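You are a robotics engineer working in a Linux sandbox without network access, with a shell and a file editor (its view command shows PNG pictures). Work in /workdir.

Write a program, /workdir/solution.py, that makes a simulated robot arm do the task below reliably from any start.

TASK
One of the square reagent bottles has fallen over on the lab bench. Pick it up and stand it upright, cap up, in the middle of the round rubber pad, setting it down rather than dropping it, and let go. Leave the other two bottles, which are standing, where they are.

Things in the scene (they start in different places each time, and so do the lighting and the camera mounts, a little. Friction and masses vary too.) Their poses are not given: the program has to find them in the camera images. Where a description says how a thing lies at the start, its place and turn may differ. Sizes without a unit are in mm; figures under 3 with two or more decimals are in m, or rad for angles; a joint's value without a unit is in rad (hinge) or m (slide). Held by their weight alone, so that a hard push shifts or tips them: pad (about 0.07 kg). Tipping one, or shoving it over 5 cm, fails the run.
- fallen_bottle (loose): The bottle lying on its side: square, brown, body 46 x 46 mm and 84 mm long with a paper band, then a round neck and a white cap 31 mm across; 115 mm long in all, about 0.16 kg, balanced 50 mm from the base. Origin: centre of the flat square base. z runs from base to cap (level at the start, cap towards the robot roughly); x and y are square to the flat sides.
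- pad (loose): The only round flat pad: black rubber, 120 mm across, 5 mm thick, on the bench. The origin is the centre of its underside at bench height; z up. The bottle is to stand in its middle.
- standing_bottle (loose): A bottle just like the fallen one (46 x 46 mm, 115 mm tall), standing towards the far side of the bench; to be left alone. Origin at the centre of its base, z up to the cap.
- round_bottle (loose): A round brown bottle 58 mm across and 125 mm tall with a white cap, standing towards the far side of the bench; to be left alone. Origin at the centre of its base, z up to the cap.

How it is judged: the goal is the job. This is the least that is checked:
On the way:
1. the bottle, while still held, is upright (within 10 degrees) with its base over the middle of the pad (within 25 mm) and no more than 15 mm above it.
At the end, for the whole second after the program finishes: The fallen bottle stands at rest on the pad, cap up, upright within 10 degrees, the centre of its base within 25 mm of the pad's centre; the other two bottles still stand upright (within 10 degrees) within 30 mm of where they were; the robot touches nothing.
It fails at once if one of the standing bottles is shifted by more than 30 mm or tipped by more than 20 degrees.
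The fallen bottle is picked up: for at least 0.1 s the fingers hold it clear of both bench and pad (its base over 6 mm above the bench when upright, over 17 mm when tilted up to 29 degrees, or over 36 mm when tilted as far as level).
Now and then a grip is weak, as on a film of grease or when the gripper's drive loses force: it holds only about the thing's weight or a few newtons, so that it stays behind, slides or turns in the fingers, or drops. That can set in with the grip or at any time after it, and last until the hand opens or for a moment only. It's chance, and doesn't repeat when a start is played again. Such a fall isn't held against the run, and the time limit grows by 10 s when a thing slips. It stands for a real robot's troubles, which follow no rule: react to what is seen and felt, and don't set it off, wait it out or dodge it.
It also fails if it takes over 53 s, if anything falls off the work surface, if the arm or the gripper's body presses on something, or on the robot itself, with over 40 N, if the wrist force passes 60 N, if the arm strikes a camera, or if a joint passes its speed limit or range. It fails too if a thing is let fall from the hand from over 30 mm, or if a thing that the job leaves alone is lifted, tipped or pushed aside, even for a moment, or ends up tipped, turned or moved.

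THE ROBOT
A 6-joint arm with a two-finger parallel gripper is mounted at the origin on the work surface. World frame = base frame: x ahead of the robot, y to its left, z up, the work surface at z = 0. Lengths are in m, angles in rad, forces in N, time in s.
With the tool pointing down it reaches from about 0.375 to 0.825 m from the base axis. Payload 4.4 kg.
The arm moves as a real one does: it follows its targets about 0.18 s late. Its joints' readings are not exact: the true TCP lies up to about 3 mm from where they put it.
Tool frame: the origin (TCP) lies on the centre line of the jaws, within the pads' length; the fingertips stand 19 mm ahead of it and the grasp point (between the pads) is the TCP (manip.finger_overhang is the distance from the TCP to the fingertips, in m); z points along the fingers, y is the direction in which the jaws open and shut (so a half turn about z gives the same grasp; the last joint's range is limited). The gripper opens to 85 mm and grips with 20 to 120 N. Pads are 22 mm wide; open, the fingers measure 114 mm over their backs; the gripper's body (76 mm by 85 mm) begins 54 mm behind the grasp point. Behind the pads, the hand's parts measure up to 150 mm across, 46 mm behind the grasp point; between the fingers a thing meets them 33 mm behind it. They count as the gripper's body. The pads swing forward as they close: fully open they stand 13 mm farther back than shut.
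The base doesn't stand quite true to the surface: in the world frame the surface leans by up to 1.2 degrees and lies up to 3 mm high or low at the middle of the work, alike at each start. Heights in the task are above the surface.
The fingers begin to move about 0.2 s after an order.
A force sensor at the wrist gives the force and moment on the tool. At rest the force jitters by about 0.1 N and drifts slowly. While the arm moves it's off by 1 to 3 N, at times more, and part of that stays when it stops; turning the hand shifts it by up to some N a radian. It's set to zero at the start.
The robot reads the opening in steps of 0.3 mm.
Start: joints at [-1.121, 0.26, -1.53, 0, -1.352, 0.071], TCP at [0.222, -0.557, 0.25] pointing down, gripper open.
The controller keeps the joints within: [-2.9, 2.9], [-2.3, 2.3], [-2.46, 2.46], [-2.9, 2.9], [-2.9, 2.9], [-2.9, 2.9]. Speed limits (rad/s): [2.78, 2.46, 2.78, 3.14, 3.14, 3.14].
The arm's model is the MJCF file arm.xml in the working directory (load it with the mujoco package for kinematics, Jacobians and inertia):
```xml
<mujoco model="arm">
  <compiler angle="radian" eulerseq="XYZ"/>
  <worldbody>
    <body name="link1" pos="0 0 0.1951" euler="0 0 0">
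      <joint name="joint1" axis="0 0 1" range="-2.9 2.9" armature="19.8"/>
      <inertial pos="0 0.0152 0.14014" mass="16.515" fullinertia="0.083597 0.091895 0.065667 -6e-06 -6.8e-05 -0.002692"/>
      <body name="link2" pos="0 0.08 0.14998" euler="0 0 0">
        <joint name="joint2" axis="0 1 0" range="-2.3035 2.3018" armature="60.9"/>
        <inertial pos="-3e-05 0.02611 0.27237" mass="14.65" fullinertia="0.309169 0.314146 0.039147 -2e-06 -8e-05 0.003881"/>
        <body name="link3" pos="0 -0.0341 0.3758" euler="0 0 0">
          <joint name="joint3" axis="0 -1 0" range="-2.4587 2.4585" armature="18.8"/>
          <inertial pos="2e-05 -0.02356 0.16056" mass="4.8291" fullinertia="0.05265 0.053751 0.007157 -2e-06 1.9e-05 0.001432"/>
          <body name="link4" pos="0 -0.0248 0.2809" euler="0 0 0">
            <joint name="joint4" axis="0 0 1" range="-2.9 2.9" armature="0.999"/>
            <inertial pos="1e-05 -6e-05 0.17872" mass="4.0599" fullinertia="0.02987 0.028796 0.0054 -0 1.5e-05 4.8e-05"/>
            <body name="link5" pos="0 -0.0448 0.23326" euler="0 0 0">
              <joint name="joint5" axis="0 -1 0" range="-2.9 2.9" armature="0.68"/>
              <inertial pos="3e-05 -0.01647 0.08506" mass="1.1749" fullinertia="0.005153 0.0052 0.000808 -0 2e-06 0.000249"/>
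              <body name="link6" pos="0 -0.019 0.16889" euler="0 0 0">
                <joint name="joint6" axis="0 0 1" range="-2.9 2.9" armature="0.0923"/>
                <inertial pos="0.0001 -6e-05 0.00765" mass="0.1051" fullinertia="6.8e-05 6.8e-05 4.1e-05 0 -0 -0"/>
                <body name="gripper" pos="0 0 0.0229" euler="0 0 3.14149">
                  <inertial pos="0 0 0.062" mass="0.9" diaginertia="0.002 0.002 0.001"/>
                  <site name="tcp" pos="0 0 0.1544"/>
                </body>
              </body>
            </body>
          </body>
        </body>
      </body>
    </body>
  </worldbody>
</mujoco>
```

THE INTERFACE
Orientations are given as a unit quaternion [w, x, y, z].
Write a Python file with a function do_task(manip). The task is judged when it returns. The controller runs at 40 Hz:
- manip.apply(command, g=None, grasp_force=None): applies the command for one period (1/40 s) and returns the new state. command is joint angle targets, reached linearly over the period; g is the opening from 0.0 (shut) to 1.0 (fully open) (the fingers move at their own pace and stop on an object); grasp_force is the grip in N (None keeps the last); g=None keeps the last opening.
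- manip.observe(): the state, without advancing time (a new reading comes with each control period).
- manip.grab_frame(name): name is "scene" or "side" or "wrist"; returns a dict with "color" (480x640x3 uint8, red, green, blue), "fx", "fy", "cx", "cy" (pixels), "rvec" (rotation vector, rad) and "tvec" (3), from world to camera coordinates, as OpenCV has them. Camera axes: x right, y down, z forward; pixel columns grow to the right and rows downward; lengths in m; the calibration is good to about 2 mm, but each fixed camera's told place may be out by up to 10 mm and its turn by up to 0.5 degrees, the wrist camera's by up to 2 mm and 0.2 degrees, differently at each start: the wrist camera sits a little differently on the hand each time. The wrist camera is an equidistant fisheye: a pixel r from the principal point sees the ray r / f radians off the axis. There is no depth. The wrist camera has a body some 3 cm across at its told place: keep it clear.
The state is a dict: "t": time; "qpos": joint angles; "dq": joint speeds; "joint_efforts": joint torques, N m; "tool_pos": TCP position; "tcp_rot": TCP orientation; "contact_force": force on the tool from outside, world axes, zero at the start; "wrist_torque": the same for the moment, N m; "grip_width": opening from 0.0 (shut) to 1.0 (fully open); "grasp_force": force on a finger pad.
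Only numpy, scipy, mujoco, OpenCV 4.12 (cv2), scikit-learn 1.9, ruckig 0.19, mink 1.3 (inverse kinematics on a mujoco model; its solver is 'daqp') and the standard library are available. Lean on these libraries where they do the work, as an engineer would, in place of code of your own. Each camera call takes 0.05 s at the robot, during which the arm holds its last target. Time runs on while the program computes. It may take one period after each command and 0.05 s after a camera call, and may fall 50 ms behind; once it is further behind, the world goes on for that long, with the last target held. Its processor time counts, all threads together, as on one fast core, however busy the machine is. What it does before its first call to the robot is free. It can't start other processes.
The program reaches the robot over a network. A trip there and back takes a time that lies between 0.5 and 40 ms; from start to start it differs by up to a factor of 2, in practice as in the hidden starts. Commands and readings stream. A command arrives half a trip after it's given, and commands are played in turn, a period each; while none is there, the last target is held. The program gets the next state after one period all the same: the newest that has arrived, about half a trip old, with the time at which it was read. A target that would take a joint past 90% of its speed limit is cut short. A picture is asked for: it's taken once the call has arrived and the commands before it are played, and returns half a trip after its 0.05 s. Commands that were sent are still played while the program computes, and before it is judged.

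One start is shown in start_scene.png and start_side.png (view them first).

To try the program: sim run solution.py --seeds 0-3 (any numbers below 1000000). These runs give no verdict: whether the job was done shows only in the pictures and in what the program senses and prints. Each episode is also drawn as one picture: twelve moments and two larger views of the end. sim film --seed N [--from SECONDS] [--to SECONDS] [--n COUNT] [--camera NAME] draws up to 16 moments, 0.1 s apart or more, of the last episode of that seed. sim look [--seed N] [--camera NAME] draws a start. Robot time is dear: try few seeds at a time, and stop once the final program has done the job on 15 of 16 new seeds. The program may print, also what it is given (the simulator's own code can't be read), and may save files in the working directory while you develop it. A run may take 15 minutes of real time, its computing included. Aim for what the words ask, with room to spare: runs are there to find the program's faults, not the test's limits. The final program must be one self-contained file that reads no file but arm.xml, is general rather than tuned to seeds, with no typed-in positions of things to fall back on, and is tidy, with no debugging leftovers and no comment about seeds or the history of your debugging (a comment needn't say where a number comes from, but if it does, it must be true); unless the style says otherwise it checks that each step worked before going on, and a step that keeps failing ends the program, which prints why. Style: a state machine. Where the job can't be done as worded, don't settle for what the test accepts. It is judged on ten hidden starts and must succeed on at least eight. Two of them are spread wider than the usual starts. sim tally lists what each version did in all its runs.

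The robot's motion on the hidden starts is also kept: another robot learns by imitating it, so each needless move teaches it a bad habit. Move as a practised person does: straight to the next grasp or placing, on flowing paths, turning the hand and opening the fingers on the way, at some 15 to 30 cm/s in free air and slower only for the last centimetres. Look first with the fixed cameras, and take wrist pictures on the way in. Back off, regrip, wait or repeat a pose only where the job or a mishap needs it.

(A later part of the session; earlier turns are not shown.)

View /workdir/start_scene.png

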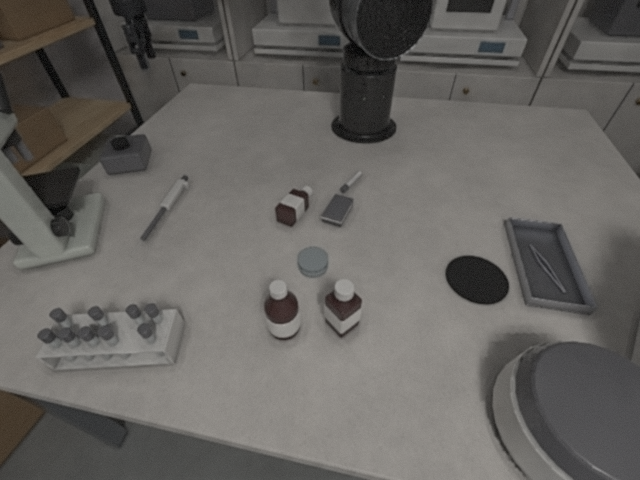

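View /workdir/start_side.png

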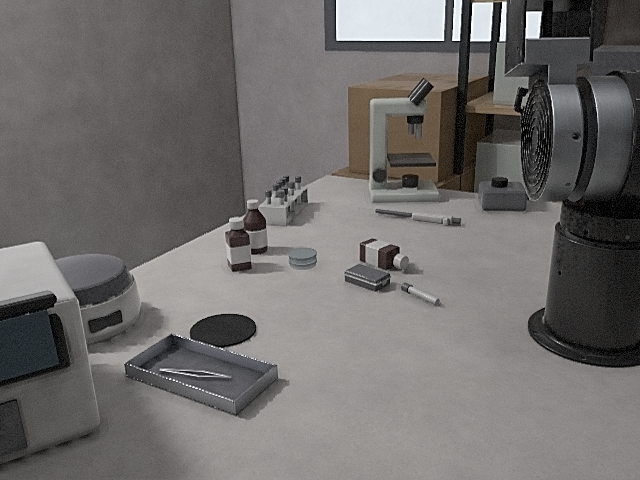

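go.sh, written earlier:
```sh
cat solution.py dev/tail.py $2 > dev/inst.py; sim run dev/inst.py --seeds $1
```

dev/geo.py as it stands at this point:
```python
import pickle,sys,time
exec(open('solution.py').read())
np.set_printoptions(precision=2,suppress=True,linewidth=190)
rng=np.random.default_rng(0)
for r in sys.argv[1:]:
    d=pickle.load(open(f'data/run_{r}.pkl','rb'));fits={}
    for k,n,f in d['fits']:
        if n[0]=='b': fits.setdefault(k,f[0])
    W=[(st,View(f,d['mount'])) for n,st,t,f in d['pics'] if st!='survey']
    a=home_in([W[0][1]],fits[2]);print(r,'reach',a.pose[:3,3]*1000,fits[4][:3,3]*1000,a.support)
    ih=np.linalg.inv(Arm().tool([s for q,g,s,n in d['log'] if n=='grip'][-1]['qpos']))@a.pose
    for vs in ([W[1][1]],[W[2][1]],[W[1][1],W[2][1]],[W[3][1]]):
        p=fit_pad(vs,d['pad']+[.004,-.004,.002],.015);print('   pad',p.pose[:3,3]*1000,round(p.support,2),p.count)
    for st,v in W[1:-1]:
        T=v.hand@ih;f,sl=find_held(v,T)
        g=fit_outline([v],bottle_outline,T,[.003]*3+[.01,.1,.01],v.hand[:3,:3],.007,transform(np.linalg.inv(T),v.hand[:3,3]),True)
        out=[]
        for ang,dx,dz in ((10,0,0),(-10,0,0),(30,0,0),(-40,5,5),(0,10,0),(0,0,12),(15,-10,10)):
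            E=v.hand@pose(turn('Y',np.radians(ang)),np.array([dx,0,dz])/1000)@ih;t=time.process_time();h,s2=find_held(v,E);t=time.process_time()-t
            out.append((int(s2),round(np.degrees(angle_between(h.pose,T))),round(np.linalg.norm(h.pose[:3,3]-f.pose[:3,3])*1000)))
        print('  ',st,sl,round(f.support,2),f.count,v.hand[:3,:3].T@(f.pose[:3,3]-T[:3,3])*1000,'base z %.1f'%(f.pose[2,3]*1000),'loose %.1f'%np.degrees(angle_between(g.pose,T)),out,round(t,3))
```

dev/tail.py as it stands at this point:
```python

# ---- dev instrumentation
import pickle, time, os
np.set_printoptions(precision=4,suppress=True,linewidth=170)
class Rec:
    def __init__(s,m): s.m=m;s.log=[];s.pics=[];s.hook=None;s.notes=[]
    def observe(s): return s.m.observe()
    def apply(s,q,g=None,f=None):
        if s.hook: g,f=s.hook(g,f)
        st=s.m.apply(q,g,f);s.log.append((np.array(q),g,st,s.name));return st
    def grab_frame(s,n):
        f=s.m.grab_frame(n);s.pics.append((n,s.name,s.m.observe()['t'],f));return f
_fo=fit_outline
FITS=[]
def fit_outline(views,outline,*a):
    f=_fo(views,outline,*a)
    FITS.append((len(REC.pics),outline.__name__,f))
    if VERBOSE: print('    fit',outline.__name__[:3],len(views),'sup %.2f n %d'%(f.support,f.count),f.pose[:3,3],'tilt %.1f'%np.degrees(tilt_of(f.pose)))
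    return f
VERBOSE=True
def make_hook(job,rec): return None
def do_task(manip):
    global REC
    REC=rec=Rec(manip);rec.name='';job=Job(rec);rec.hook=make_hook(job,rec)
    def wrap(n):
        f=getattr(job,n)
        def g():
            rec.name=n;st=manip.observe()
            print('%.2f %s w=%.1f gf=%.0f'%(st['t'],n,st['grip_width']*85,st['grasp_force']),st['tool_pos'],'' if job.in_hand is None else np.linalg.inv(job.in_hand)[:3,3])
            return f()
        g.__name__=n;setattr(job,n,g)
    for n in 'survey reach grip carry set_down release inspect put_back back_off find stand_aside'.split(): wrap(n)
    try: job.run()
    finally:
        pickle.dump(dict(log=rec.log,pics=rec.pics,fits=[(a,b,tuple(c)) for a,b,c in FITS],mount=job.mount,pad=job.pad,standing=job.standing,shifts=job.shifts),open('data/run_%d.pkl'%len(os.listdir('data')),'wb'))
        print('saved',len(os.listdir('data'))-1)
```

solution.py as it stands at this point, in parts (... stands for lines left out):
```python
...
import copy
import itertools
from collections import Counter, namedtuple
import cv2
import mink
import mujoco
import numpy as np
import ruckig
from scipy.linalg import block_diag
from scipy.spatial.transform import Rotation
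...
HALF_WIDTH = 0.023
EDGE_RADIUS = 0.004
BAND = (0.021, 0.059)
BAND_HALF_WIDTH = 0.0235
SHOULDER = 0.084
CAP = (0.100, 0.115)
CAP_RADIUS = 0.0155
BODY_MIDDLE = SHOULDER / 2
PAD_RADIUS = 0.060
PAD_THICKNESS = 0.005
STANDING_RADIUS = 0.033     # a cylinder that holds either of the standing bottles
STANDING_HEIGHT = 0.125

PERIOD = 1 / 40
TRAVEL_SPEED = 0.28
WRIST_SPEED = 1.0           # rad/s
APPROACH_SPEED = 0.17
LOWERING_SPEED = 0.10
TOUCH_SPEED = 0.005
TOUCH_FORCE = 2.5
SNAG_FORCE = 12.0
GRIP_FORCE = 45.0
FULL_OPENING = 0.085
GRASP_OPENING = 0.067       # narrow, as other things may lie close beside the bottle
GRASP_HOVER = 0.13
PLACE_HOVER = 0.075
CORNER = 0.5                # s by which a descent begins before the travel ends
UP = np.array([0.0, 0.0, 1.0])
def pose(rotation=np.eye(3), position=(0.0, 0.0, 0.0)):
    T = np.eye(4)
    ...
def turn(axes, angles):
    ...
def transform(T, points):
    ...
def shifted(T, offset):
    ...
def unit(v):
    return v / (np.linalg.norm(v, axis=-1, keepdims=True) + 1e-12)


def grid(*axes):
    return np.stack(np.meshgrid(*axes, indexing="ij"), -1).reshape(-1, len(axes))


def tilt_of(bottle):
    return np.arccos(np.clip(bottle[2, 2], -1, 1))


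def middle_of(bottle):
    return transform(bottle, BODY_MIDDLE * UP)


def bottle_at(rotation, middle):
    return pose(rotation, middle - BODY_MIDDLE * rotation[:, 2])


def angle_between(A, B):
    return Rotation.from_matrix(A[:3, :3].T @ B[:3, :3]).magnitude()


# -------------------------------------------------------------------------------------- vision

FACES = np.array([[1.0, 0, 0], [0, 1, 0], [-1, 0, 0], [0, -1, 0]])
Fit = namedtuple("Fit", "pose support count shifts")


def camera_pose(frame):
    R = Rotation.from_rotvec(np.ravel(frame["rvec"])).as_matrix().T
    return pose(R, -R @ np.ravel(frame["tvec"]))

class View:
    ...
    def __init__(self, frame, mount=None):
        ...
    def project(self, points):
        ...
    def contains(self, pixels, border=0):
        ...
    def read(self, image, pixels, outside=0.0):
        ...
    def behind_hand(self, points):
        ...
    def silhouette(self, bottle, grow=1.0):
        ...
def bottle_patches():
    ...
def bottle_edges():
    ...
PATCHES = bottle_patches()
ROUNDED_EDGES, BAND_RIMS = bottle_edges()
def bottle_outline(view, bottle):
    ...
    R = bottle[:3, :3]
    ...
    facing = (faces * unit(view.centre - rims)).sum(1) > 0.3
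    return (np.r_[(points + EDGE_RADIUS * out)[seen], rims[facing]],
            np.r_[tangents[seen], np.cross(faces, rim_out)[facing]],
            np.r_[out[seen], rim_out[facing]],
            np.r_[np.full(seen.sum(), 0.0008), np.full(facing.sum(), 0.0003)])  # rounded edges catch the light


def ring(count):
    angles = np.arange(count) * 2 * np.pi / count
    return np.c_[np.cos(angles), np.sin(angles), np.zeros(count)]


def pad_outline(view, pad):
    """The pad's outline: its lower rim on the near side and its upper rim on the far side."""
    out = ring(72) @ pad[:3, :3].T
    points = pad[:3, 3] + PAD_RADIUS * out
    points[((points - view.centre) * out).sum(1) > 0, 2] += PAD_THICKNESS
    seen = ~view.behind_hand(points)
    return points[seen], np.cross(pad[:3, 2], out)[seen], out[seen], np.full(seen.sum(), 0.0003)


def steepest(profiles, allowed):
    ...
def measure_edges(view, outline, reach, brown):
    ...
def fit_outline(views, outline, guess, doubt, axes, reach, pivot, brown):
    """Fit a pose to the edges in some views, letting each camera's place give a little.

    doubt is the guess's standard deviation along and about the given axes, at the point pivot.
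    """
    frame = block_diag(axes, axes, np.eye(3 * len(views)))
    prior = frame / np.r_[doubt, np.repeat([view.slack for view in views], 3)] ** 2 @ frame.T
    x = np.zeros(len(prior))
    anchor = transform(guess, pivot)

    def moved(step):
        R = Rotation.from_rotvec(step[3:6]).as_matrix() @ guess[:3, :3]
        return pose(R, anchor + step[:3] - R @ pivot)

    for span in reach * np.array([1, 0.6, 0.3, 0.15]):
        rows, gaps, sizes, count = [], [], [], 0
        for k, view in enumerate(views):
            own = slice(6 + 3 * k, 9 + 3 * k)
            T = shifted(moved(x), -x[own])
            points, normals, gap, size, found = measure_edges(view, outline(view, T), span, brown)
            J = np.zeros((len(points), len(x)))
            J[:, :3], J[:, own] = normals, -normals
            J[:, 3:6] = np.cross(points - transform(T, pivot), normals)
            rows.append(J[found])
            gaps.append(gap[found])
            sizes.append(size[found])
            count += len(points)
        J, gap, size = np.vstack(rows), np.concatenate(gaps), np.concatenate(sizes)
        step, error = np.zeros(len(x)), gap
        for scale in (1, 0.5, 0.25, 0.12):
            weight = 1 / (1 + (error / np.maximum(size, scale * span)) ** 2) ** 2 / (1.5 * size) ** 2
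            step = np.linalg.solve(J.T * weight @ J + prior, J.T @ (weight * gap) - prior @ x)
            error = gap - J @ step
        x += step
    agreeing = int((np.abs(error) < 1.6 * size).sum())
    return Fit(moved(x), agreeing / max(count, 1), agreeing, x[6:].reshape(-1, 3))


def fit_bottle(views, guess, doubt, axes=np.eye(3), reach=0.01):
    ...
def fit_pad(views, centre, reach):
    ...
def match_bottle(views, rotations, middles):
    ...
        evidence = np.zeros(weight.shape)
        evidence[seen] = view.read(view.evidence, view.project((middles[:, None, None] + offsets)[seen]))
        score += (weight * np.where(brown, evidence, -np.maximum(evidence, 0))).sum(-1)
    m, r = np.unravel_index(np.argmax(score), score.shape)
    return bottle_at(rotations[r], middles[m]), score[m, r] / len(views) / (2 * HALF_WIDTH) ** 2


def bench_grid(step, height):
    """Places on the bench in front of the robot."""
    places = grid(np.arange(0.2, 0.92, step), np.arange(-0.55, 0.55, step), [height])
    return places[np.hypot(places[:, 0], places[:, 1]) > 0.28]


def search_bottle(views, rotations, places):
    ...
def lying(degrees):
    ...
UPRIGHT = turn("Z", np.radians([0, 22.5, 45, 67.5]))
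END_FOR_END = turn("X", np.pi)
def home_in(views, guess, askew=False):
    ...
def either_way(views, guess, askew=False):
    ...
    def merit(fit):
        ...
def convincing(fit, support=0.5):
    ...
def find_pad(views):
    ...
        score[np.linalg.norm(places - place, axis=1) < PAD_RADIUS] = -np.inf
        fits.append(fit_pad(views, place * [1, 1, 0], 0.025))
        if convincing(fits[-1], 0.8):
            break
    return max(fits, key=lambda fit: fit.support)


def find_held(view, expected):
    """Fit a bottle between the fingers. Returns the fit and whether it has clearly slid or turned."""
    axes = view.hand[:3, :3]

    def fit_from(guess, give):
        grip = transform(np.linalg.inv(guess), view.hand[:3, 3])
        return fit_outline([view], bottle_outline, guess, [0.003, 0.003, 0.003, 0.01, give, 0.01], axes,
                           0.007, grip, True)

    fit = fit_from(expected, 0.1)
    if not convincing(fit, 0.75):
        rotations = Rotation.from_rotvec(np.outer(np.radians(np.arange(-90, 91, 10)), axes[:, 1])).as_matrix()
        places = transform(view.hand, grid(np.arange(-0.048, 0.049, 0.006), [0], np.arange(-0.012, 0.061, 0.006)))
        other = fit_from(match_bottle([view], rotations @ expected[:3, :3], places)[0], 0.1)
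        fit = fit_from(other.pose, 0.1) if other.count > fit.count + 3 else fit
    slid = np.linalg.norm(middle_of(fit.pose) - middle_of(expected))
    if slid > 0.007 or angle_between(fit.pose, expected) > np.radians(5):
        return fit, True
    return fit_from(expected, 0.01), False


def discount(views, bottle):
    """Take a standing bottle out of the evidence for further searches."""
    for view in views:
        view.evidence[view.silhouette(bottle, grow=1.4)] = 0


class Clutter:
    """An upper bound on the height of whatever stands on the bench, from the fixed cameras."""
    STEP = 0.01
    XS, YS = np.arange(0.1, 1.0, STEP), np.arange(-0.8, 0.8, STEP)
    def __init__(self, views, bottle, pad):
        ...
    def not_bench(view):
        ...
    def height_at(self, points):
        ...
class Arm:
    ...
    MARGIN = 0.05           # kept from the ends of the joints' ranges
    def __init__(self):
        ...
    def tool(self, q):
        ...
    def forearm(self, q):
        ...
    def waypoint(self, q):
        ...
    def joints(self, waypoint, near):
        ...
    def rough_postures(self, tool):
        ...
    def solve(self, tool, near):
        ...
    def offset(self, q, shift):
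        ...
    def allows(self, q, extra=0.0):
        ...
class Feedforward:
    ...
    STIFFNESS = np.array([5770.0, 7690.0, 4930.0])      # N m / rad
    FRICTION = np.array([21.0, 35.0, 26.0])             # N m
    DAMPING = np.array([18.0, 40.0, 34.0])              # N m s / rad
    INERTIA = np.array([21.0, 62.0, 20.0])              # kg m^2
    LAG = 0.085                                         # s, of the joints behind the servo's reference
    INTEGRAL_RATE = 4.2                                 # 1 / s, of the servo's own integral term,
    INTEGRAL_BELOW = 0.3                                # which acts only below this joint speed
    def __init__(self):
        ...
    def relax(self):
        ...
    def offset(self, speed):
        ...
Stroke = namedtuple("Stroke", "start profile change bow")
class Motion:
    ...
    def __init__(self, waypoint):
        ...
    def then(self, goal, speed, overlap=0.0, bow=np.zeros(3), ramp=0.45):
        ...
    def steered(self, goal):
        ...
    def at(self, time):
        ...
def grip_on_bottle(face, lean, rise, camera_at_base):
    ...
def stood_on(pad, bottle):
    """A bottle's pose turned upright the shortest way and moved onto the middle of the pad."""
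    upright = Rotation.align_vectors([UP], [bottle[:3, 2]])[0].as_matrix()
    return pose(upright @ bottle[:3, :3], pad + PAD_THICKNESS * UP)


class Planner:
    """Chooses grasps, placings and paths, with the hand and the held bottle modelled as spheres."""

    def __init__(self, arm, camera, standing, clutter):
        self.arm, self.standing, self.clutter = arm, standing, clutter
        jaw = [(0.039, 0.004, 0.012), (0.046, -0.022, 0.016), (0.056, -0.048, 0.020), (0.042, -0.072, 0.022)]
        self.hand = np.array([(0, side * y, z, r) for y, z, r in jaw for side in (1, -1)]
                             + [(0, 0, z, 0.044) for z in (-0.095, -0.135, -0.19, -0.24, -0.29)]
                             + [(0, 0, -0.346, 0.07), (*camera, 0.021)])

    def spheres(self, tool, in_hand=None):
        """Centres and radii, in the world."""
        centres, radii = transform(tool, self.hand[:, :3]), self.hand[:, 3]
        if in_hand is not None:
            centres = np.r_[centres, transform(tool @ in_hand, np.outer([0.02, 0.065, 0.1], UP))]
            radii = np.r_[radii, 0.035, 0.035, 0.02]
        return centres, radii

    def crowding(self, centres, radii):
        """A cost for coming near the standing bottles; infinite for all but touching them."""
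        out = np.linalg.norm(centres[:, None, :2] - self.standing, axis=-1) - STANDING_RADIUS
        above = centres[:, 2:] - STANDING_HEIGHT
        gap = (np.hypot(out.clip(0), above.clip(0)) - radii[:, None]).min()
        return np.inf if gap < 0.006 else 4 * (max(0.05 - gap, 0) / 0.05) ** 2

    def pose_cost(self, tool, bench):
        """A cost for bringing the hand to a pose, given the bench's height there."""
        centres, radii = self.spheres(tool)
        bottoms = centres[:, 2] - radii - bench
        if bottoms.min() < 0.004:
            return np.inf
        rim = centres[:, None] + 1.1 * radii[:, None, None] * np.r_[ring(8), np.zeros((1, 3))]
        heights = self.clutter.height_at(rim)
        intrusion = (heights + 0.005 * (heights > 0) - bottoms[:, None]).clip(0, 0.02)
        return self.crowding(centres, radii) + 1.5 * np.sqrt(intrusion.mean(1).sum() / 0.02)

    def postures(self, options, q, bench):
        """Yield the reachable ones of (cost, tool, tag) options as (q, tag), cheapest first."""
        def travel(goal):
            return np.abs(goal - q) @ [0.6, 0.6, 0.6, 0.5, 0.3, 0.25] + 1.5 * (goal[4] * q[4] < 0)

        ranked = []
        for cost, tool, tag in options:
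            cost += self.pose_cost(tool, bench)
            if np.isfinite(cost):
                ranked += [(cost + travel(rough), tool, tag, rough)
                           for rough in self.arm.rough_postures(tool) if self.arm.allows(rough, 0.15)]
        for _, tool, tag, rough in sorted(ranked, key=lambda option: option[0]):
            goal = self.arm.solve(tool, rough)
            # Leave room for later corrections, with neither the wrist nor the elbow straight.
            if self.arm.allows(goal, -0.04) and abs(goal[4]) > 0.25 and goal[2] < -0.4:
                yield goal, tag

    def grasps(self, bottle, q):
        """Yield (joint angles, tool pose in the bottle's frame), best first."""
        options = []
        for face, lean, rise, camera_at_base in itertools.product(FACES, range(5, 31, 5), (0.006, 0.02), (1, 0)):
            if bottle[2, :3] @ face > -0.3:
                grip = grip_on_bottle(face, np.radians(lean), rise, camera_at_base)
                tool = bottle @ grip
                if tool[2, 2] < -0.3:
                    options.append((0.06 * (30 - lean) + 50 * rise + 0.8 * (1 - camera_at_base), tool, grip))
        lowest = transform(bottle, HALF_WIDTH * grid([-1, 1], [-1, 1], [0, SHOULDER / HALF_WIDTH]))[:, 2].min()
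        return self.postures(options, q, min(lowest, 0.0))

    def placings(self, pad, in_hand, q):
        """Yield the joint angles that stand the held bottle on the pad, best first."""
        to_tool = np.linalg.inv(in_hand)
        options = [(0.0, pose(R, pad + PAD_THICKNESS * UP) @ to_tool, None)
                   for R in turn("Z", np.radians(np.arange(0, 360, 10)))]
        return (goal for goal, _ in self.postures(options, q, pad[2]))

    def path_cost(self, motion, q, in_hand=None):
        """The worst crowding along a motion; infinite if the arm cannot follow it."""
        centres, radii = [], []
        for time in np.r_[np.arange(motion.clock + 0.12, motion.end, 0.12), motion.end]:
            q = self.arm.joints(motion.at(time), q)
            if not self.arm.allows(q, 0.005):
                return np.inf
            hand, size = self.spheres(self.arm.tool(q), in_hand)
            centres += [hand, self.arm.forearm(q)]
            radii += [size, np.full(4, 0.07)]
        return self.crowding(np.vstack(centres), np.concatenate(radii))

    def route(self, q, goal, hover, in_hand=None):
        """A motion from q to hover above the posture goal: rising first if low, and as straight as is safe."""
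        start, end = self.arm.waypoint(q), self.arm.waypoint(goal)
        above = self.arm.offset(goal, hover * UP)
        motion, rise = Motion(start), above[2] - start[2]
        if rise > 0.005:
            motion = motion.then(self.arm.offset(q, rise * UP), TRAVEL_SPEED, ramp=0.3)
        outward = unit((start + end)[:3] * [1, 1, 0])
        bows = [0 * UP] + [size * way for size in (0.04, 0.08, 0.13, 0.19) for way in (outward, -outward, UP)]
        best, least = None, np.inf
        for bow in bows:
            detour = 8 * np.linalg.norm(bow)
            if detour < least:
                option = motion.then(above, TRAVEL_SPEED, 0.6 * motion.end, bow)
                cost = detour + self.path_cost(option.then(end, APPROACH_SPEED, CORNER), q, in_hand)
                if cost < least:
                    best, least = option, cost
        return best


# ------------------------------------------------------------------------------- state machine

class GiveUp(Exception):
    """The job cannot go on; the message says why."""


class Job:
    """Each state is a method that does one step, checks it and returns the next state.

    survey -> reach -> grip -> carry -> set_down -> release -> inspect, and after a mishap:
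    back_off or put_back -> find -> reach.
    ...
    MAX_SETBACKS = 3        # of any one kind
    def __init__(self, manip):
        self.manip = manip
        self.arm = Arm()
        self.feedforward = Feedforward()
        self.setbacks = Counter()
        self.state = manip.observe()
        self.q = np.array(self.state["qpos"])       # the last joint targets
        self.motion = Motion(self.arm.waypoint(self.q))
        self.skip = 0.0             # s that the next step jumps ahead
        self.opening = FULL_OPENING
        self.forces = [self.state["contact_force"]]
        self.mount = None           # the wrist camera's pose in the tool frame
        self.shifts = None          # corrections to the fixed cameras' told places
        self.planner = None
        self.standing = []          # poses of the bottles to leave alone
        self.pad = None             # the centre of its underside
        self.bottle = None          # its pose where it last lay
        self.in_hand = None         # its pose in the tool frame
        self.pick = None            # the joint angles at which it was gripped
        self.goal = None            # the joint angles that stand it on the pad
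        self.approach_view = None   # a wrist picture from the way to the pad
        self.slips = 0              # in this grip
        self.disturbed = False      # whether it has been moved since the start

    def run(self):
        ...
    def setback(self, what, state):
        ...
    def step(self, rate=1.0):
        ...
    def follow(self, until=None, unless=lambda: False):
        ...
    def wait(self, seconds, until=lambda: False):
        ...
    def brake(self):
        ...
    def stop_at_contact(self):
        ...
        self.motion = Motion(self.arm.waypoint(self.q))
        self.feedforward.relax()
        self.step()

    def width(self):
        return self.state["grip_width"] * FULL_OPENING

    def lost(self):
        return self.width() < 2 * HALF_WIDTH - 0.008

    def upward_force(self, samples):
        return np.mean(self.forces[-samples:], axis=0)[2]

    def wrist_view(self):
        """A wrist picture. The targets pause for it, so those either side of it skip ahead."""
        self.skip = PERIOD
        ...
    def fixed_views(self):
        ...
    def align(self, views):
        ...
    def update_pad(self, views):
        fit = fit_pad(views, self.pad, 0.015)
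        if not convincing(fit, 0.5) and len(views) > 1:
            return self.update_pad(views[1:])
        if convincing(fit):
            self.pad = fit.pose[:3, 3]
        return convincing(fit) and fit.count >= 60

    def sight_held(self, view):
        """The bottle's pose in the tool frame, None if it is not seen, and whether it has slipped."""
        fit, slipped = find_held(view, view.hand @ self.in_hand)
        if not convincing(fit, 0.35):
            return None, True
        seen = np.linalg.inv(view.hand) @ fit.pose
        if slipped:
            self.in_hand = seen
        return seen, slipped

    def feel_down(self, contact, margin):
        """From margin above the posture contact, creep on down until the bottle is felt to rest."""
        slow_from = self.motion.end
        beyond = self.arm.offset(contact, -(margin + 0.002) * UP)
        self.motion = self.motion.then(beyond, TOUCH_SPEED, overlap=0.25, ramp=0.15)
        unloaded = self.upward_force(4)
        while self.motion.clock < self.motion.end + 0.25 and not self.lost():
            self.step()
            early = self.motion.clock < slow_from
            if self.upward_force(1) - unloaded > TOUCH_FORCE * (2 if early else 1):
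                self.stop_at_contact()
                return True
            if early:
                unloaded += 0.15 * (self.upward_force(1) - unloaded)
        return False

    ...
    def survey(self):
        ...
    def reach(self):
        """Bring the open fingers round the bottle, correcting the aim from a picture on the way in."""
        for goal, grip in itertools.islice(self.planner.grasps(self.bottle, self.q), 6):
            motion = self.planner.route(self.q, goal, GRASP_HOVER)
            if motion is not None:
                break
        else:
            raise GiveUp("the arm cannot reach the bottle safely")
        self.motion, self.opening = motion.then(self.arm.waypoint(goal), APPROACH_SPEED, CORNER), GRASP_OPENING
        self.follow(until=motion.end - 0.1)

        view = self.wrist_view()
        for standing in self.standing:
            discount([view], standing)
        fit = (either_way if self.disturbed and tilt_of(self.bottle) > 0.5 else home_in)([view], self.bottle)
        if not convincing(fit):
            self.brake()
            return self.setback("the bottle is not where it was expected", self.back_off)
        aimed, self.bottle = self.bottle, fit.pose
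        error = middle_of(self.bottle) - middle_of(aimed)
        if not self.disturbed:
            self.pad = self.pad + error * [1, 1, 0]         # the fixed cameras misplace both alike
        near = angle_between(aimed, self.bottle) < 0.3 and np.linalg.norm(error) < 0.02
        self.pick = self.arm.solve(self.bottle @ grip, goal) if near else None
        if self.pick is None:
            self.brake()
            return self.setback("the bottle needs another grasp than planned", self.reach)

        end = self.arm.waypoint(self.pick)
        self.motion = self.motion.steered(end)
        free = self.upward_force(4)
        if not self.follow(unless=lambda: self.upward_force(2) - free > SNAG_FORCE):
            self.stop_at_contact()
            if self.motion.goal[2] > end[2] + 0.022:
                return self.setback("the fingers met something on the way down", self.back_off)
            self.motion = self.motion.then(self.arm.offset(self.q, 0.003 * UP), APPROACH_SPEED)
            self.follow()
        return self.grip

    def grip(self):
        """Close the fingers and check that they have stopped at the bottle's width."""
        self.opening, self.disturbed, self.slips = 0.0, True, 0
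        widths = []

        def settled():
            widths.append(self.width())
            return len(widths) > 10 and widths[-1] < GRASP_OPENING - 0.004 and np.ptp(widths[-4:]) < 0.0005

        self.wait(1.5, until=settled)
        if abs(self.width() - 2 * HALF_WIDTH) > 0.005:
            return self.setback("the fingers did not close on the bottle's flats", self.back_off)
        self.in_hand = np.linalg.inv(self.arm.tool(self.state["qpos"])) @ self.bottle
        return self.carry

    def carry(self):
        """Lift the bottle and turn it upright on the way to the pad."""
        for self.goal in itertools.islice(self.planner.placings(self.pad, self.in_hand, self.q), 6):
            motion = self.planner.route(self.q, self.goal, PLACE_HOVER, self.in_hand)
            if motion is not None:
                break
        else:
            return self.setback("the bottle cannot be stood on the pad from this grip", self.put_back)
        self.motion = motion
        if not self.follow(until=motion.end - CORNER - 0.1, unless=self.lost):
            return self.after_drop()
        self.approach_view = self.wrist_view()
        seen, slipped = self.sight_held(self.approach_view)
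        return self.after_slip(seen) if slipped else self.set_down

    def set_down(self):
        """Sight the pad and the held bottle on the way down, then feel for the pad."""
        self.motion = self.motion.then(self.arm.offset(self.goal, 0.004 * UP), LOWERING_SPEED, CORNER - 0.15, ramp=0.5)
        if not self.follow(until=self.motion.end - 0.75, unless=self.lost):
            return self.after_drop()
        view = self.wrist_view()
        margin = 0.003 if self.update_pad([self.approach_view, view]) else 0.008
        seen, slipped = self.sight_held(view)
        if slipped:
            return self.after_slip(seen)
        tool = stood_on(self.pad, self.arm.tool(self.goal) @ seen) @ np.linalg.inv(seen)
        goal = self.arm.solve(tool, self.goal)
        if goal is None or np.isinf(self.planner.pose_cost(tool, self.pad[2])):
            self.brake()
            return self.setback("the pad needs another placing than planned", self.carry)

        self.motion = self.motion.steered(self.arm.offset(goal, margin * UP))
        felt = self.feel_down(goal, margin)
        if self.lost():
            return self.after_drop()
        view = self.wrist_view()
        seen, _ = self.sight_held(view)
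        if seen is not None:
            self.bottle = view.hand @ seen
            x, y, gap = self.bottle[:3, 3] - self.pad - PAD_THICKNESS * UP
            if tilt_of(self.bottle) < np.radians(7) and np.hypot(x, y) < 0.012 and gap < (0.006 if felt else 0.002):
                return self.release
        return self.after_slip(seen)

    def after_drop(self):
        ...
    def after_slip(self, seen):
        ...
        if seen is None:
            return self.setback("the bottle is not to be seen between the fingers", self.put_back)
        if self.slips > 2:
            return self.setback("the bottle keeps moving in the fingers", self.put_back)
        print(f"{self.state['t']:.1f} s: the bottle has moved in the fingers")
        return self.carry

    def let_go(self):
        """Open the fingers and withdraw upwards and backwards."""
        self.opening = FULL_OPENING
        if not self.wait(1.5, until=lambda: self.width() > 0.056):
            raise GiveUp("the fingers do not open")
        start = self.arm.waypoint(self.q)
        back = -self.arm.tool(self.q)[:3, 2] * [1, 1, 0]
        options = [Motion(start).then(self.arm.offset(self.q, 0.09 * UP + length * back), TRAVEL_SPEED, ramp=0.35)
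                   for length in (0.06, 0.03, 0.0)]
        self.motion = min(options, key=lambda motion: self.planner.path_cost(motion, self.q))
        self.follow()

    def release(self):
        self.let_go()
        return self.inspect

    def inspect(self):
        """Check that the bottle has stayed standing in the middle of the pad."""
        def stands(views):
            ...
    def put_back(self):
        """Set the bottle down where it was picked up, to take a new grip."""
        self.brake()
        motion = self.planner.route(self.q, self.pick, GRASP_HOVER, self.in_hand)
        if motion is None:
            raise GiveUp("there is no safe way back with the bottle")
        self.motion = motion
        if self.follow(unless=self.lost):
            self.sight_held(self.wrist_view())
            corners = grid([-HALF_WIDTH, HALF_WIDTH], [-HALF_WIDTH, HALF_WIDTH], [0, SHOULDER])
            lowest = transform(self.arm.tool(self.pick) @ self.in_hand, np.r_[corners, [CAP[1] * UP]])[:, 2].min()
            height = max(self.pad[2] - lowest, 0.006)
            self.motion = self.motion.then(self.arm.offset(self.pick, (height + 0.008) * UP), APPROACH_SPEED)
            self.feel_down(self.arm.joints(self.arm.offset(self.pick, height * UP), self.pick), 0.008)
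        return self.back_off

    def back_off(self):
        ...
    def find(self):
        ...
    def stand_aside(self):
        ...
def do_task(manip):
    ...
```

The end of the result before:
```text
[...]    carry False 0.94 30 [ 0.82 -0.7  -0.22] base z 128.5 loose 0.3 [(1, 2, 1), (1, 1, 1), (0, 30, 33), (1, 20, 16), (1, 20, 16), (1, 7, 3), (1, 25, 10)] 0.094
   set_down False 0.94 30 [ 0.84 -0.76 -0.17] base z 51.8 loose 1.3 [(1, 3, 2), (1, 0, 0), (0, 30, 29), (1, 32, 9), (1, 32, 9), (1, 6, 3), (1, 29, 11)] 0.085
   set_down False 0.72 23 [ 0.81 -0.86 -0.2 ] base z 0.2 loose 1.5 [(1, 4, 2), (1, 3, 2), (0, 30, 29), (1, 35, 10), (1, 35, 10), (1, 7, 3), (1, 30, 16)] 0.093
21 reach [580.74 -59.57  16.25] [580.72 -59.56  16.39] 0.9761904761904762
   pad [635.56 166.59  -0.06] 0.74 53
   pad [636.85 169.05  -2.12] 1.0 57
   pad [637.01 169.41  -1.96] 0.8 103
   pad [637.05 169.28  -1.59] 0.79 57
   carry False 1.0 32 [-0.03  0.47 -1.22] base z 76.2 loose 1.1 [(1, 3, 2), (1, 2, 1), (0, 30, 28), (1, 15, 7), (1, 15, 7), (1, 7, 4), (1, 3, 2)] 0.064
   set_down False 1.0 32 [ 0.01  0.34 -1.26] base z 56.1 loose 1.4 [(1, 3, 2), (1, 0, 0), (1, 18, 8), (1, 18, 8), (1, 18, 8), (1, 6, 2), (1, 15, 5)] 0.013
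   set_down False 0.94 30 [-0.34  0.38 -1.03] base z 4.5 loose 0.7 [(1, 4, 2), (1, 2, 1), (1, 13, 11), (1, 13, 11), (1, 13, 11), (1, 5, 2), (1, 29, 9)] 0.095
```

```bash
cd /workdir; python - <<'E'
exec(open('dev/ed.py').read())
between("def find_held","def discount",'''def find_held(view, expected):
    """Fit a bottle between the fingers. Returns the fit and whether it has clearly slid or turned."""
    axes = view.hand[:3, :3]

    def fit_from(guess, slide, swing):
        grip = transform(np.linalg.inv(guess), view.hand[:3, 3])
        doubt = [slide, 0.003, slide, 0.01, swing, 0.01]
        return fit_outline([view], bottle_outline, guess, doubt, axes, 0.005 + slide / 2, grip, True)

    def moved(fit):
        slid = np.linalg.norm(middle_of(fit.pose) - middle_of(expected))
        return slid > 0.006 or angle_between(fit.pose, expected) > np.radians(4)

    fit = fit_from(expected, 0.003, 0.1)
    if moved(fit) or not convincing(fit, 0.6) or agreement([view], fit.pose) < 0.5:
        places = transform(view.hand, grid(np.arange(-0.04, 0.051, 0.005), [0], np.arange(-0.01, 0.051, 0.005)))
        turns = Rotation.from_rotvec(np.outer(np.radians(np.arange(-75, 76, 12.5)), axes[:, 1])).as_matrix()
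        guesses = [match_bottle([view], R[None] @ expected[:3, :3], places)[0] for R in turns]
        others = [fit_from(fit_from(guess, 0.012, 0.2).pose, 0.005, 0.1) for guess in guesses]
        fit = max([fit] + others, key=lambda option: option.merit + 10 * agreement([view], option.pose))
    return (fit, True) if moved(fit) else (fit_from(expected, 0.003, 0.01), False)


''')
rep('"pose support count shifts"','"pose support count merit shifts"')
rep("    return Fit(moved(x), agreeing / max(count, 1), agreeing, x[6:].reshape(-1, 3))","    merit = (1.5 / (1 + (error / size) ** 2)).sum() - 0.5 * count\n    return Fit(moved(x), agreeing / max(count, 1), agreeing, merit, x[6:].reshape(-1, 3))")
rep("def bench_grid",'''def agreement(views, bottle):
    """The share of a bottle's brown parts and band that the views show in the right colour."""
    centres, areas, brown = PATCHES
    points, areas = transform(bottle, centres), areas @ bottle[:3, :3].T
    score = total = 0.0
    for view in views:
        pixels = view.project(points)
        weight = np.maximum((areas * unit(view.centre - points)).sum(1), 0) * view.contains(pixels)
        score += weight @ (view.read(view.evidence, pixels) * np.where(brown, 1, -1))
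        total += weight.sum()
    return score / max(total, 1e-9)


def bench_grid''')
rep("margin = 0.003 if","margin = 0.0045 if")
rep("self.arm.offset(self.goal, 0.004 * UP)","self.arm.offset(self.goal, 0.005 * UP)")
rep("gap < (0.006 if felt else 0.002)","gap < (0.006 if felt else 0.003)")
save()
E
sed -i "s/'base z %.1f'/'ag %.2f'%agreement([v],f.pose),'base z %.1f'/" dev/geo.py
OMP_NUM_THREADS=1 python dev/geo.py 19 20 21 | grep -v pad
```

```text
19 reach [474.3  262.53  21.96] [474.41 262.59  21.21] 1.0
   carry False 0.75 24 [ 0.94 -0.31 -2.49] ag 0.83 base z 82.6 loose 0.5 [(1, 4, 2), (1, 4, 3), (1, 7, 4), (1, 4, 2), (1, 7, 4), (1, 7, 4), (1, 4, 3)] 0.415
   set_down False 0.88 28 [ 0.69  0.65 -2.09] ag 0.83 base z 57.4 loose 1.5 [(1, 4, 2), (1, 4, 2), (1, 4, 2), (1, 4, 2), (1, 4, 2), (1, 4, 2), (1, 4, 2)] 0.314
   set_down False 0.69 22 [ 0.81 -0.39 -2.38] ag 0.83 base z 1.1 loose 0.3 [(1, 6, 4), (1, 5, 3), (1, 7, 4), (1, 6, 4), (1, 5, 3), (1, 5, 3), (1, 5, 3)] 0.334
20 reach [664.9 248.7  19.3] [664.95 248.68  19.29] 1.0
   carry False 0.94 30 [ 0.82 -0.7  -0.22] ag 0.82 base z 128.6 loose 0.3 [(1, 2, 1), (1, 2, 1), (1, 1, 1), (1, 2, 1), (1, 1, 1), (1, 1, 1), (1, 2, 1)] 0.327
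   set_down False 0.94 30 [ 0.84 -0.76 -0.18] ag 0.82 base z 51.8 loose 1.3 [(1, 3, 1), (1, 3, 1), (1, 3, 1), (1, 3, 1), (1, 3, 1), (1, 3, 1), (1, 3, 1)] 0.398
   set_down False 0.69 22 [ 0.82 -0.71 -0.22] ag 0.82 base z 0.2 loose 1.5 [(1, 4, 2), (1, 4, 2), (1, 3, 2), (1, 3, 2), (1, 3, 2), (1, 3, 2), (1, 4, 2)] 0.28
21 reach [580.74 -59.57  16.25] [580.72 -59.56  16.39] 0.9761904761904762
   carry False 1.0 32 [-0.03  0.47 -1.22] ag 0.82 base z 76.2 loose 1.1 [(1, 1, 1), (1, 1, 1), (1, 1, 1), (1, 1, 1), (1, 1, 1), (1, 1, 1), (1, 1, 1)] 0.32
   set_down False 1.0 32 [ 0.    0.34 -1.26] ag 0.82 base z 56.1 loose 1.4 [(1, 2, 1), (1, 2, 1), (1, 2, 1), (1, 2, 1), (1, 2, 1), (1, 2, 1), (1, 2, 1)] 0.231
   set_down False 0.94 30 [-0.32  0.38 -1.06] ag 0.82 base z 4.5 loose 0.7 [(1, 0, 0), (1, 0, 0), (1, 0, 0), (1, 0, 0), (1, 0, 0), (1, 0, 0), (1, 0, 0)] 0.279
```

```bash
cd /workdir; python - <<'E'
exec(open('dev/ed.py').read())
between("def find_held","def discount",'''def fit_held(view, guess, slide, swing):
    """Fit a bottle between the fingers, letting it slide on the pads and swing about the jaws' axis."""
    grip = transform(np.linalg.inv(guess), view.hand[:3, 3])
    return fit_outline([view], bottle_outline, guess, [slide, 0.003, slide, 0.01, swing, 0.01], view.hand[:3, :3],
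                       0.005 + slide / 2, grip, True)


def confirm_held(view, in_hand):
    """The bottle's refined pose in the tool frame, or None if it no longer sits about as given."""
    expected = view.hand @ in_hand
    fit = fit_held(view, expected, 0.003, 0.1)
    if (not convincing(fit, 0.45) or agreement([view], fit.pose) < 0.5
            or np.linalg.norm(middle_of(fit.pose) - middle_of(expected)) > 0.007
            or angle_between(fit.pose, expected) > np.radians(4.5)):
        return None
    return np.linalg.inv(view.hand) @ fit_held(view, expected, 0.003, 0.01).pose


def search_held(view, in_hand):
    """The pose in the tool frame of a bottle that has slipped from the given one, or None if unseen."""
    places = transform(view.hand, grid(np.arange(-0.06, 0.071, 0.005), [0], np.arange(-0.01, 0.071, 0.005)))
    fits = []
    for swing in turn("Y", np.radians(np.arange(-84, 85, 12))):
        rotation = view.hand[:3, :3] @ swing @ in_hand[:3, :3]
        guess = match_bottle([view], rotation[None], places)[0]
        fits.append(fit_held(view, fit_held(view, guess, 0.012, 0.2).pose, 0.005, 0.1))
    best = max(fits, key=lambda fit: fit.merit + 15 * agreement([view], fit.pose))
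    if not convincing(best, 0.4) or agreement([view], best.pose) < 0.4:
        return None
    # One picture tells a swing from a slide poorly, so a pure swing is preferred if it fits as well.
    found = np.linalg.inv(view.hand) @ best.pose
    swung = fit_held(view, view.hand @ pose(found[:3, :3] @ in_hand[:3, :3].T) @ in_hand, 0.002, 0.1)
    return np.linalg.inv(view.hand) @ swung.pose if swung.merit > best.merit - 3 else found


''')
between("    def lost(self)","    def upward_force",'''    def slipping(self):
        return abs(self.width() - self.held_width) > 0.004

    def let_fingers_settle(self, at_least):
        widths = [self.width()]

        def settled():
            widths.append(self.width())
            return len(widths) * PERIOD > at_least and np.ptp(widths[-4:]) < 0.0005

        self.wait(1.5, until=settled)
        self.held_width = self.width()

''')
between("    def sight_held","    def feel_down","")
rep("        self.motion = self.motion.then(beyond, TOUCH_SPEED, overlap=0.25, ramp=0.15)","        self.motion = self.motion.then(beyond, np.clip(margin, *TOUCH_SPEEDS), overlap=0.25, ramp=0.15)")
rep("TOUCH_SPEED = 0.005","TOUCH_SPEEDS = (0.005, 0.012)   # the faster for the longer creeps")
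rep("self.motion.end + 0.25 and not self.lost()","self.motion.end + 0.25 and not self.slipping()")
between("        widths = []\n\n        def settled():\n            widths.append(self.width())\n            return len(widths) > 10","        if abs(self.width() - 2 * HALF","        self.let_fingers_settle(at_least=0.4)\n")
between("        if not self.follow(until=motion.end - CORNER","    def let_go",'''        if not self.follow(until=motion.end - CORNER - 0.1, unless=self.slipping):
            return self.review_grip
        self.approach_view = self.wrist_view()
        return self.review_grip if confirm_held(self.approach_view, self.in_hand) is None else self.set_down

    def set_down(self):
        """Sight the pad and the held bottle on the way down, then feel for the pad."""
        self.motion = self.motion.then(self.arm.offset(self.goal, 0.005 * UP), LOWERING_SPEED, CORNER - 0.15, ramp=0.5)
        if not self.follow(until=self.motion.end - 0.75, unless=self.slipping):
            return self.review_grip
        view = self.wrist_view()
        margin = 0.0045 if self.update_pad([self.approach_view, view]) else 0.009
        seen = confirm_held(view, self.in_hand)
        if seen is None:
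            return self.review_grip
        tool = stood_on(self.pad, self.arm.tool(self.goal) @ seen) @ np.linalg.inv(seen)
        goal = self.arm.solve(tool, self.goal)
        if goal is None or np.isinf(self.planner.pose_cost(tool, self.pad[2])):
            self.brake()
            return self.setback("the pad needs another placing than planned", self.carry)

        self.motion = self.motion.steered(self.arm.offset(goal, margin * UP))
        felt = self.feel_down(goal, margin)
        if self.slipping():
            return self.review_grip
        view = self.wrist_view()
        seen = confirm_held(view, seen)
        if seen is None:
            seen = search_held(view, self.in_hand)
        if seen is None:
            return self.review_grip
        self.bottle = view.hand @ seen
        x, y, gap = self.bottle[:3, 3] - self.pad - PAD_THICKNESS * UP
        down = tilt_of(self.bottle) < np.radians(7) and np.hypot(x, y) < 0.012 and gap < (0.006 if felt else 0.003)
        return self.release if down else self.review_grip

    def review_grip(self):
        """After a slip, stop and see how the bottle sits now: aim afresh, take a new grip, or fetch it again."""
        self.brake()
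        self.let_fingers_settle(at_least=0.1)
        if self.width() < 0.005:
            return self.setback("the bottle slipped out of the fingers", self.back_off)
        seen = search_held(self.wrist_view(), self.in_hand)
        if seen is None:
            return self.setback("the bottle is not to be seen between the fingers", self.put_back)
        self.in_hand = seen
        self.slips += 1
        if self.slips > 2:
            return self.setback("the bottle keeps moving in the fingers", self.put_back)
        print(f"{self.state['t']:.1f} s: the bottle has moved in the fingers")
        return self.carry

''')
between("        if self.follow(unless=self.lost):","        return self.back_off",'''        self.follow()
        self.let_fingers_settle(at_least=0.1)
        if self.width() > 0.005:
            seen = search_held(self.wrist_view(), self.in_hand)
            height, margin = 0.03, 0.03
            if seen is not None:
                height, margin = max(self.pad[2] - lowest_point(self.arm.tool(self.pick) @ seen), 0.006), 0.012
            self.motion = self.motion.then(self.arm.offset(self.pick, (height + margin) * UP), APPROACH_SPEED)
            self.feel_down(self.arm.joints(self.arm.offset(self.pick, height * UP), self.pick), margin)
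''')
rep('''        lowest = transform(bottle, HALF_WIDTH * grid([-1, 1], [-1, 1], [0, SHOULDER / HALF_WIDTH]))[:, 2].min()
        return self.postures(options, q, min(lowest, 0.0))''','''        return self.postures(options, q, min(lowest_point(bottle), 0.0))''')
rep("def angle_between",'''def lowest_point(bottle):
    body = grid([-HALF_WIDTH, HALF_WIDTH], [-HALF_WIDTH, HALF_WIDTH], [0, SHOULDER])
    return transform(bottle, np.r_[body, CAP_RADIUS * ring(8) + CAP[1] * UP])[:, 2].min()


def angle_between''')
ring=s[s.index("def ring(count)"):s.index("def pad_outline")]
s=s.replace(ring,"");rep("def tilt_of",ring+"def tilt_of")
rep("        self.pick = None ","        self.held_width = None      # the fingers' opening on it\n        self.pick = None ")
rep("back_off or put_back -> find -> reach.","review_grip -> carry, or (put_back ->) back_off -> find -> reach.")
save()
E
sed -i "s/put_back back_off find/review_grip put_back back_off find/" dev/tail.py
sed -i "s/^VERBOSE=True/VERBOSE=False/" dev/tail.py
python - <<'E'
t=open('/workdir/dev/tail.py').read()
t=t.replace("        print('saved'","""        print('fits',' '.join('%s%.2f'%(b[0],c.support) for a,b,c in FITS[:14]))
        L=[(s['t'],s['grasp_force']) for q,g,s,n in rec.log if n in('carry','set_down')]
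        if L: print('min grasp force',min(L,key=lambda x:x[1]),'final off pad mm',(FITS[-1][2].pose[:3,3]-job.pad)*1000)
        print('saved'""").replace("open('data/run_%d.pkl'%len(os.listdir('data')),'wb')","open('data/run_%d.pkl'%ID,'wb')").replace("len(os.listdir('data'))-1","ID").replace("    finally:\n","    finally:\n        ID=int(abs(rec.pics[0][3]['tvec'][0])*1e4)\n")
open('/workdir/dev/tail.py','w').write(t)
E
sh dev/go.sh 4-9
```

```text
seed 4: ran (11.33 s)
  peaks (forces smoothed over 0.04 s; joint_speed as a share of its limit): {'wrist_N': 33.07, 'joint_speed': 0.34}
  printed:
    0.00 survey w=85.1 gf=0 [ 0.2218 -0.5572  0.2497] 
    0.21 reach w=85.1 gf=0 [ 0.2218 -0.5572  0.2497] 
    3.56 grip w=67.2 gf=0 [ 0.4667 -0.1399  0.0254] 
    4.03 carry w=45.5 gf=44 [ 0.4678 -0.1396  0.0228] [-0.0076  0.0003  0.0606]
    6.17 set_down w=45.1 gf=46 [0.5281 0.108  0.1342] [-0.0076  0.0003  0.0606]
    8.62 release w=45.1 gf=47 [0.5488 0.1766 0.0625] [-0.0076  0.0003  0.0606]
    9.92 inspect w=85.1 gf=0 [0.516  0.1361 0.1472] [-0.0076  0.0003  0.0606]
    The bottle stands on the pad.
    fits p0.97 b0.83 b0.98 b0.97 b0.91 p0.86 b1.00 b1.00 b0.91 b0.94 b0.87
    min grasp force (4.2333, 43.15222084522247) final off pad mm [-0.1865 -1.0823  4.9345]
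    saved 1867
seed 5: ran (28.01 s, 0.53 s of it while the program computed)
  peaks (forces smoothed over 0.04 s; joint_speed as a share of its limit): {'wrist_N': 37.17, 'joint_speed': 0.34}
  printed:
    0.00 survey w=85.1 gf=0 [ 0.2218 -0.5572  0.2497] 
    0.22 reach w=85.1 gf=0 [ 0.2218 -0.5572  0.2497] 
    4.97 grip w=67.2 gf=0 [0.6093 0.2335 0.0306] 
    5.44 carry w=45.1 gf=45 [0.6098 0.2339 0.0282] [-0.0065  0.0001  0.0565]
    7.97 review_grip w=45.1 gf=46 [ 0.4952 -0.1581  0.1274] [-0.0065  0.0001  0.0565]
    8.3 s: the bottle has moved in the fingers
    8.53 carry w=45.1 gf=46 [ 0.4805 -0.217   0.1306] [-0.0014 -0.      0.0544]
    8.81 review_grip w=45.1 gf=46 [ 0.4809 -0.2198  0.1323] [-0.0014 -0.      0.0544]
    9.2 s: the bottle has moved in the fingers
    9.38 carry w=45.1 gf=46 [ 0.4778 -0.2318  0.1316] [-0.0014  0.      0.0544]
    9.63 review_grip w=45.1 gf=46 [ 0.4771 -0.2322  0.1306] [-0.0014  0.      0.0544]
    10.0 s: the bottle keeps moving in the fingers
    10.20 put_back w=45.1 gf=46 [ 0.4761 -0.2385  0.131 ] [-0.0015 -0.0003  0.0545]
    16.40 back_off w=45.1 gf=50 [0.6096 0.2342 0.0282] [-0.0015 -0.0003  0.0545]
    17.98 find w=67.2 gf=0 [0.6091 0.2341 0.1639] [-0.0015 -0.0003  0.0545]
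    18.30 reach w=67.2 gf=0 [0.6092 0.2338 0.1683] [-0.0015 -0.0003  0.0545]
    19.98 grip w=67.2 gf=0 [0.6094 0.2345 0.032 ] [-0.0015 -0.0003  0.0545]
    20.46 carry w=45.1 gf=45 [0.6098 0.2349 0.029 ] [-0.0069 -0.0004  0.0566]
    22.99 set_down w=45.1 gf=46 [ 0.494  -0.1602  0.1276] [-0.0069 -0.0004  0.0566]
    25.32 release w=45.1 gf=47 [ 0.4742 -0.24    0.0537] [-0.0069 -0.0004  0.0566]
    26.60 inspect w=85.1 gf=0 [ 0.4752 -0.1918  0.1372] [-0.0069 -0.0004  0.0566]
    The bottle stands on the pad.
    fits p1.00 b0.88 b1.00 b0.84 b0.73 b0.87 b0.00 b0.00 b0.21 b0.21 b0.22 b0.22 b0.50 b0.81
    min grasp force (20.6833, 44.49096322059631) final off pad mm [2.1729 2.2592 8.0676]
    saved 2121
seed 6: ran (12.08 s, 0.05 s of it while the program computed)
  peaks (forces smoothed over 0.04 s; joint_speed as a share of its limit): {'wrist_N': 30.1, 'joint_speed': 0.34}
  printed:
    0.00 survey w=85.1 gf=0 [ 0.2218 -0.5572  0.2497] 
    0.28 reach w=85.1 gf=0 [ 0.2218 -0.5572  0.2497] 
    3.92 grip w=67.2 gf=0 [ 0.5297 -0.076   0.0287] 
    4.40 carry w=45.5 gf=43 [ 0.5301 -0.0758  0.0261] [-0.0066  0.      0.0564]
    6.96 set_down w=45.1 gf=46 [0.6214 0.1908 0.1313] [-0.0066  0.      0.0564]
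    9.44 release w=45.1 gf=47 [0.6705 0.2483 0.061 ] [-0.0066  0.      0.0564]
    10.67 inspect w=85.1 gf=0 [0.6699 0.25   0.1446] [-0.0066  0.      0.0564]
    The bottle stands on the pad.
    fits p0.98 b0.73 b0.95 b0.62 b0.66 p0.81 b0.91 b0.81 b0.97 b0.97 b0.71
    min grasp force (4.6, 42.51376748085022) final off pad mm [0.1257 0.0792 5.7534]
    saved 1917
seed 7: ran (12.67 s, 0.07 s of it while the program computed)
  peaks (forces smoothed over 0.04 s; joint_speed as a share of its limit): {'wrist_N': 26.89, 'joint_speed': 0.34}
  printed:
    0.00 survey w=85.1 gf=0 [ 0.2218 -0.5572  0.2497] 
    0.33 reach w=85.1 gf=0 [ 0.2218 -0.5572  0.2497] 
    4.69 grip w=67.2 gf=0 [0.4534 0.1524 0.0299] 
    5.17 carry w=45.1 gf=44 [0.4544 0.1532 0.0278] [-0.0066  0.0003  0.062 ]
    7.51 set_down w=45.1 gf=46 [ 0.5371 -0.0235  0.1347] [-0.0066  0.0003  0.062 ]
    9.91 release w=45.1 gf=47 [ 0.5607 -0.0665  0.0627] [-0.0066  0.0003  0.062 ]
    11.23 inspect w=85.1 gf=0 [ 0.5279 -0.0264  0.1459] [-0.0066  0.0003  0.062 ]
    The bottle stands on the pad.
    fits p0.92 b0.90 b1.00 b0.97 b0.69 p0.80 b1.00 b0.88 b0.69 b0.81 b0.76
    min grasp force (5.3667, 43.817195892333984) final off pad mm [-1.0899  0.1139  6.8989]
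    saved 1771
seed 8: ran (12.13 s)
  peaks (forces smoothed over 0.04 s; joint_speed as a share of its limit): {'wrist_N': 16.54, 'joint_speed': 0.34}
  printed:
    0.00 survey w=85.1 gf=0 [ 0.2218 -0.5572  0.2497] 
    0.21 reach w=85.1 gf=0 [ 0.2218 -0.5572  0.2497] 
    3.68 grip w=67.2 gf=0 [ 0.448  -0.0855  0.0248] 
    4.16 carry w=45.1 gf=46 [ 0.4493 -0.0857  0.0231] [-0.0065  0.0001  0.0623]
    6.97 set_down w=45.1 gf=46 [0.6404 0.1126 0.1389] [-0.0065  0.0001  0.0623]
    9.43 release w=45.1 gf=47 [0.6763 0.1453 0.0653] [-0.0065  0.0001  0.0623]
    10.72 inspect w=85.1 gf=0 [0.627  0.1283 0.1505] [-0.0065  0.0001  0.0623]
    The bottle stands on the pad.
    fits p1.00 b0.86 b0.98 b0.94 b1.00 p0.98 b0.97 b0.97 b0.94 b0.94 b0.78
    min grasp force (5.0833, 46.00308358669281) final off pad mm [-0.2394 -0.6863  4.5982]
    saved 2197
seed 9: ran (12.67 s)
  peaks (forces smoothed over 0.04 s; joint_speed as a share of its limit): {'wrist_N': 22.77, 'joint_speed': 0.34}
  printed:
    0.00 survey w=85.1 gf=0 [ 0.2218 -0.5572  0.2497] 
    0.25 reach w=85.1 gf=0 [ 0.2218 -0.5572  0.2497] 
    4.77 grip w=67.2 gf=0 [0.541  0.1742 0.0297] 
    5.24 carry w=45.1 gf=46 [0.5414 0.1741 0.0269] [-0.007   0.0011  0.0561]
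    7.41 set_down w=45.1 gf=46 [ 0.5077 -0.0048  0.1253] [-0.007   0.0011  0.0561]
    9.93 release w=45.1 gf=48 [ 0.4967 -0.0514  0.0562] [-0.007   0.0011  0.0561]
    11.23 inspect w=85.1 gf=0 [ 0.4674 -0.0884  0.1382] [-0.007   0.0011  0.0561]
    The bottle stands on the pad.
    fits p1.00 b0.94 b1.00 b0.97 b1.00 p0.94 b1.00 b1.00 b0.75 b0.78 b0.72
    min grasp force (5.4667, 44.46537673473358) final off pad mm [ 0.5336 -0.5016  4.8671]
    saved 1430
seed 4 drawn, picture: /workdir/pics/film_30_4.png
seed 5 drawn, picture: /workdir/pics/film_30_5.png
seed 6 drawn, picture: /workdir/pics/film_30_6.png
seed 7 drawn, picture: /workdir/pics/film_30_7.png
seed 8 drawn, picture: /workdir/pics/film_30_8.png
seed 9 drawn, picture: /workdir/pics/film_30_9.png
6 run
```

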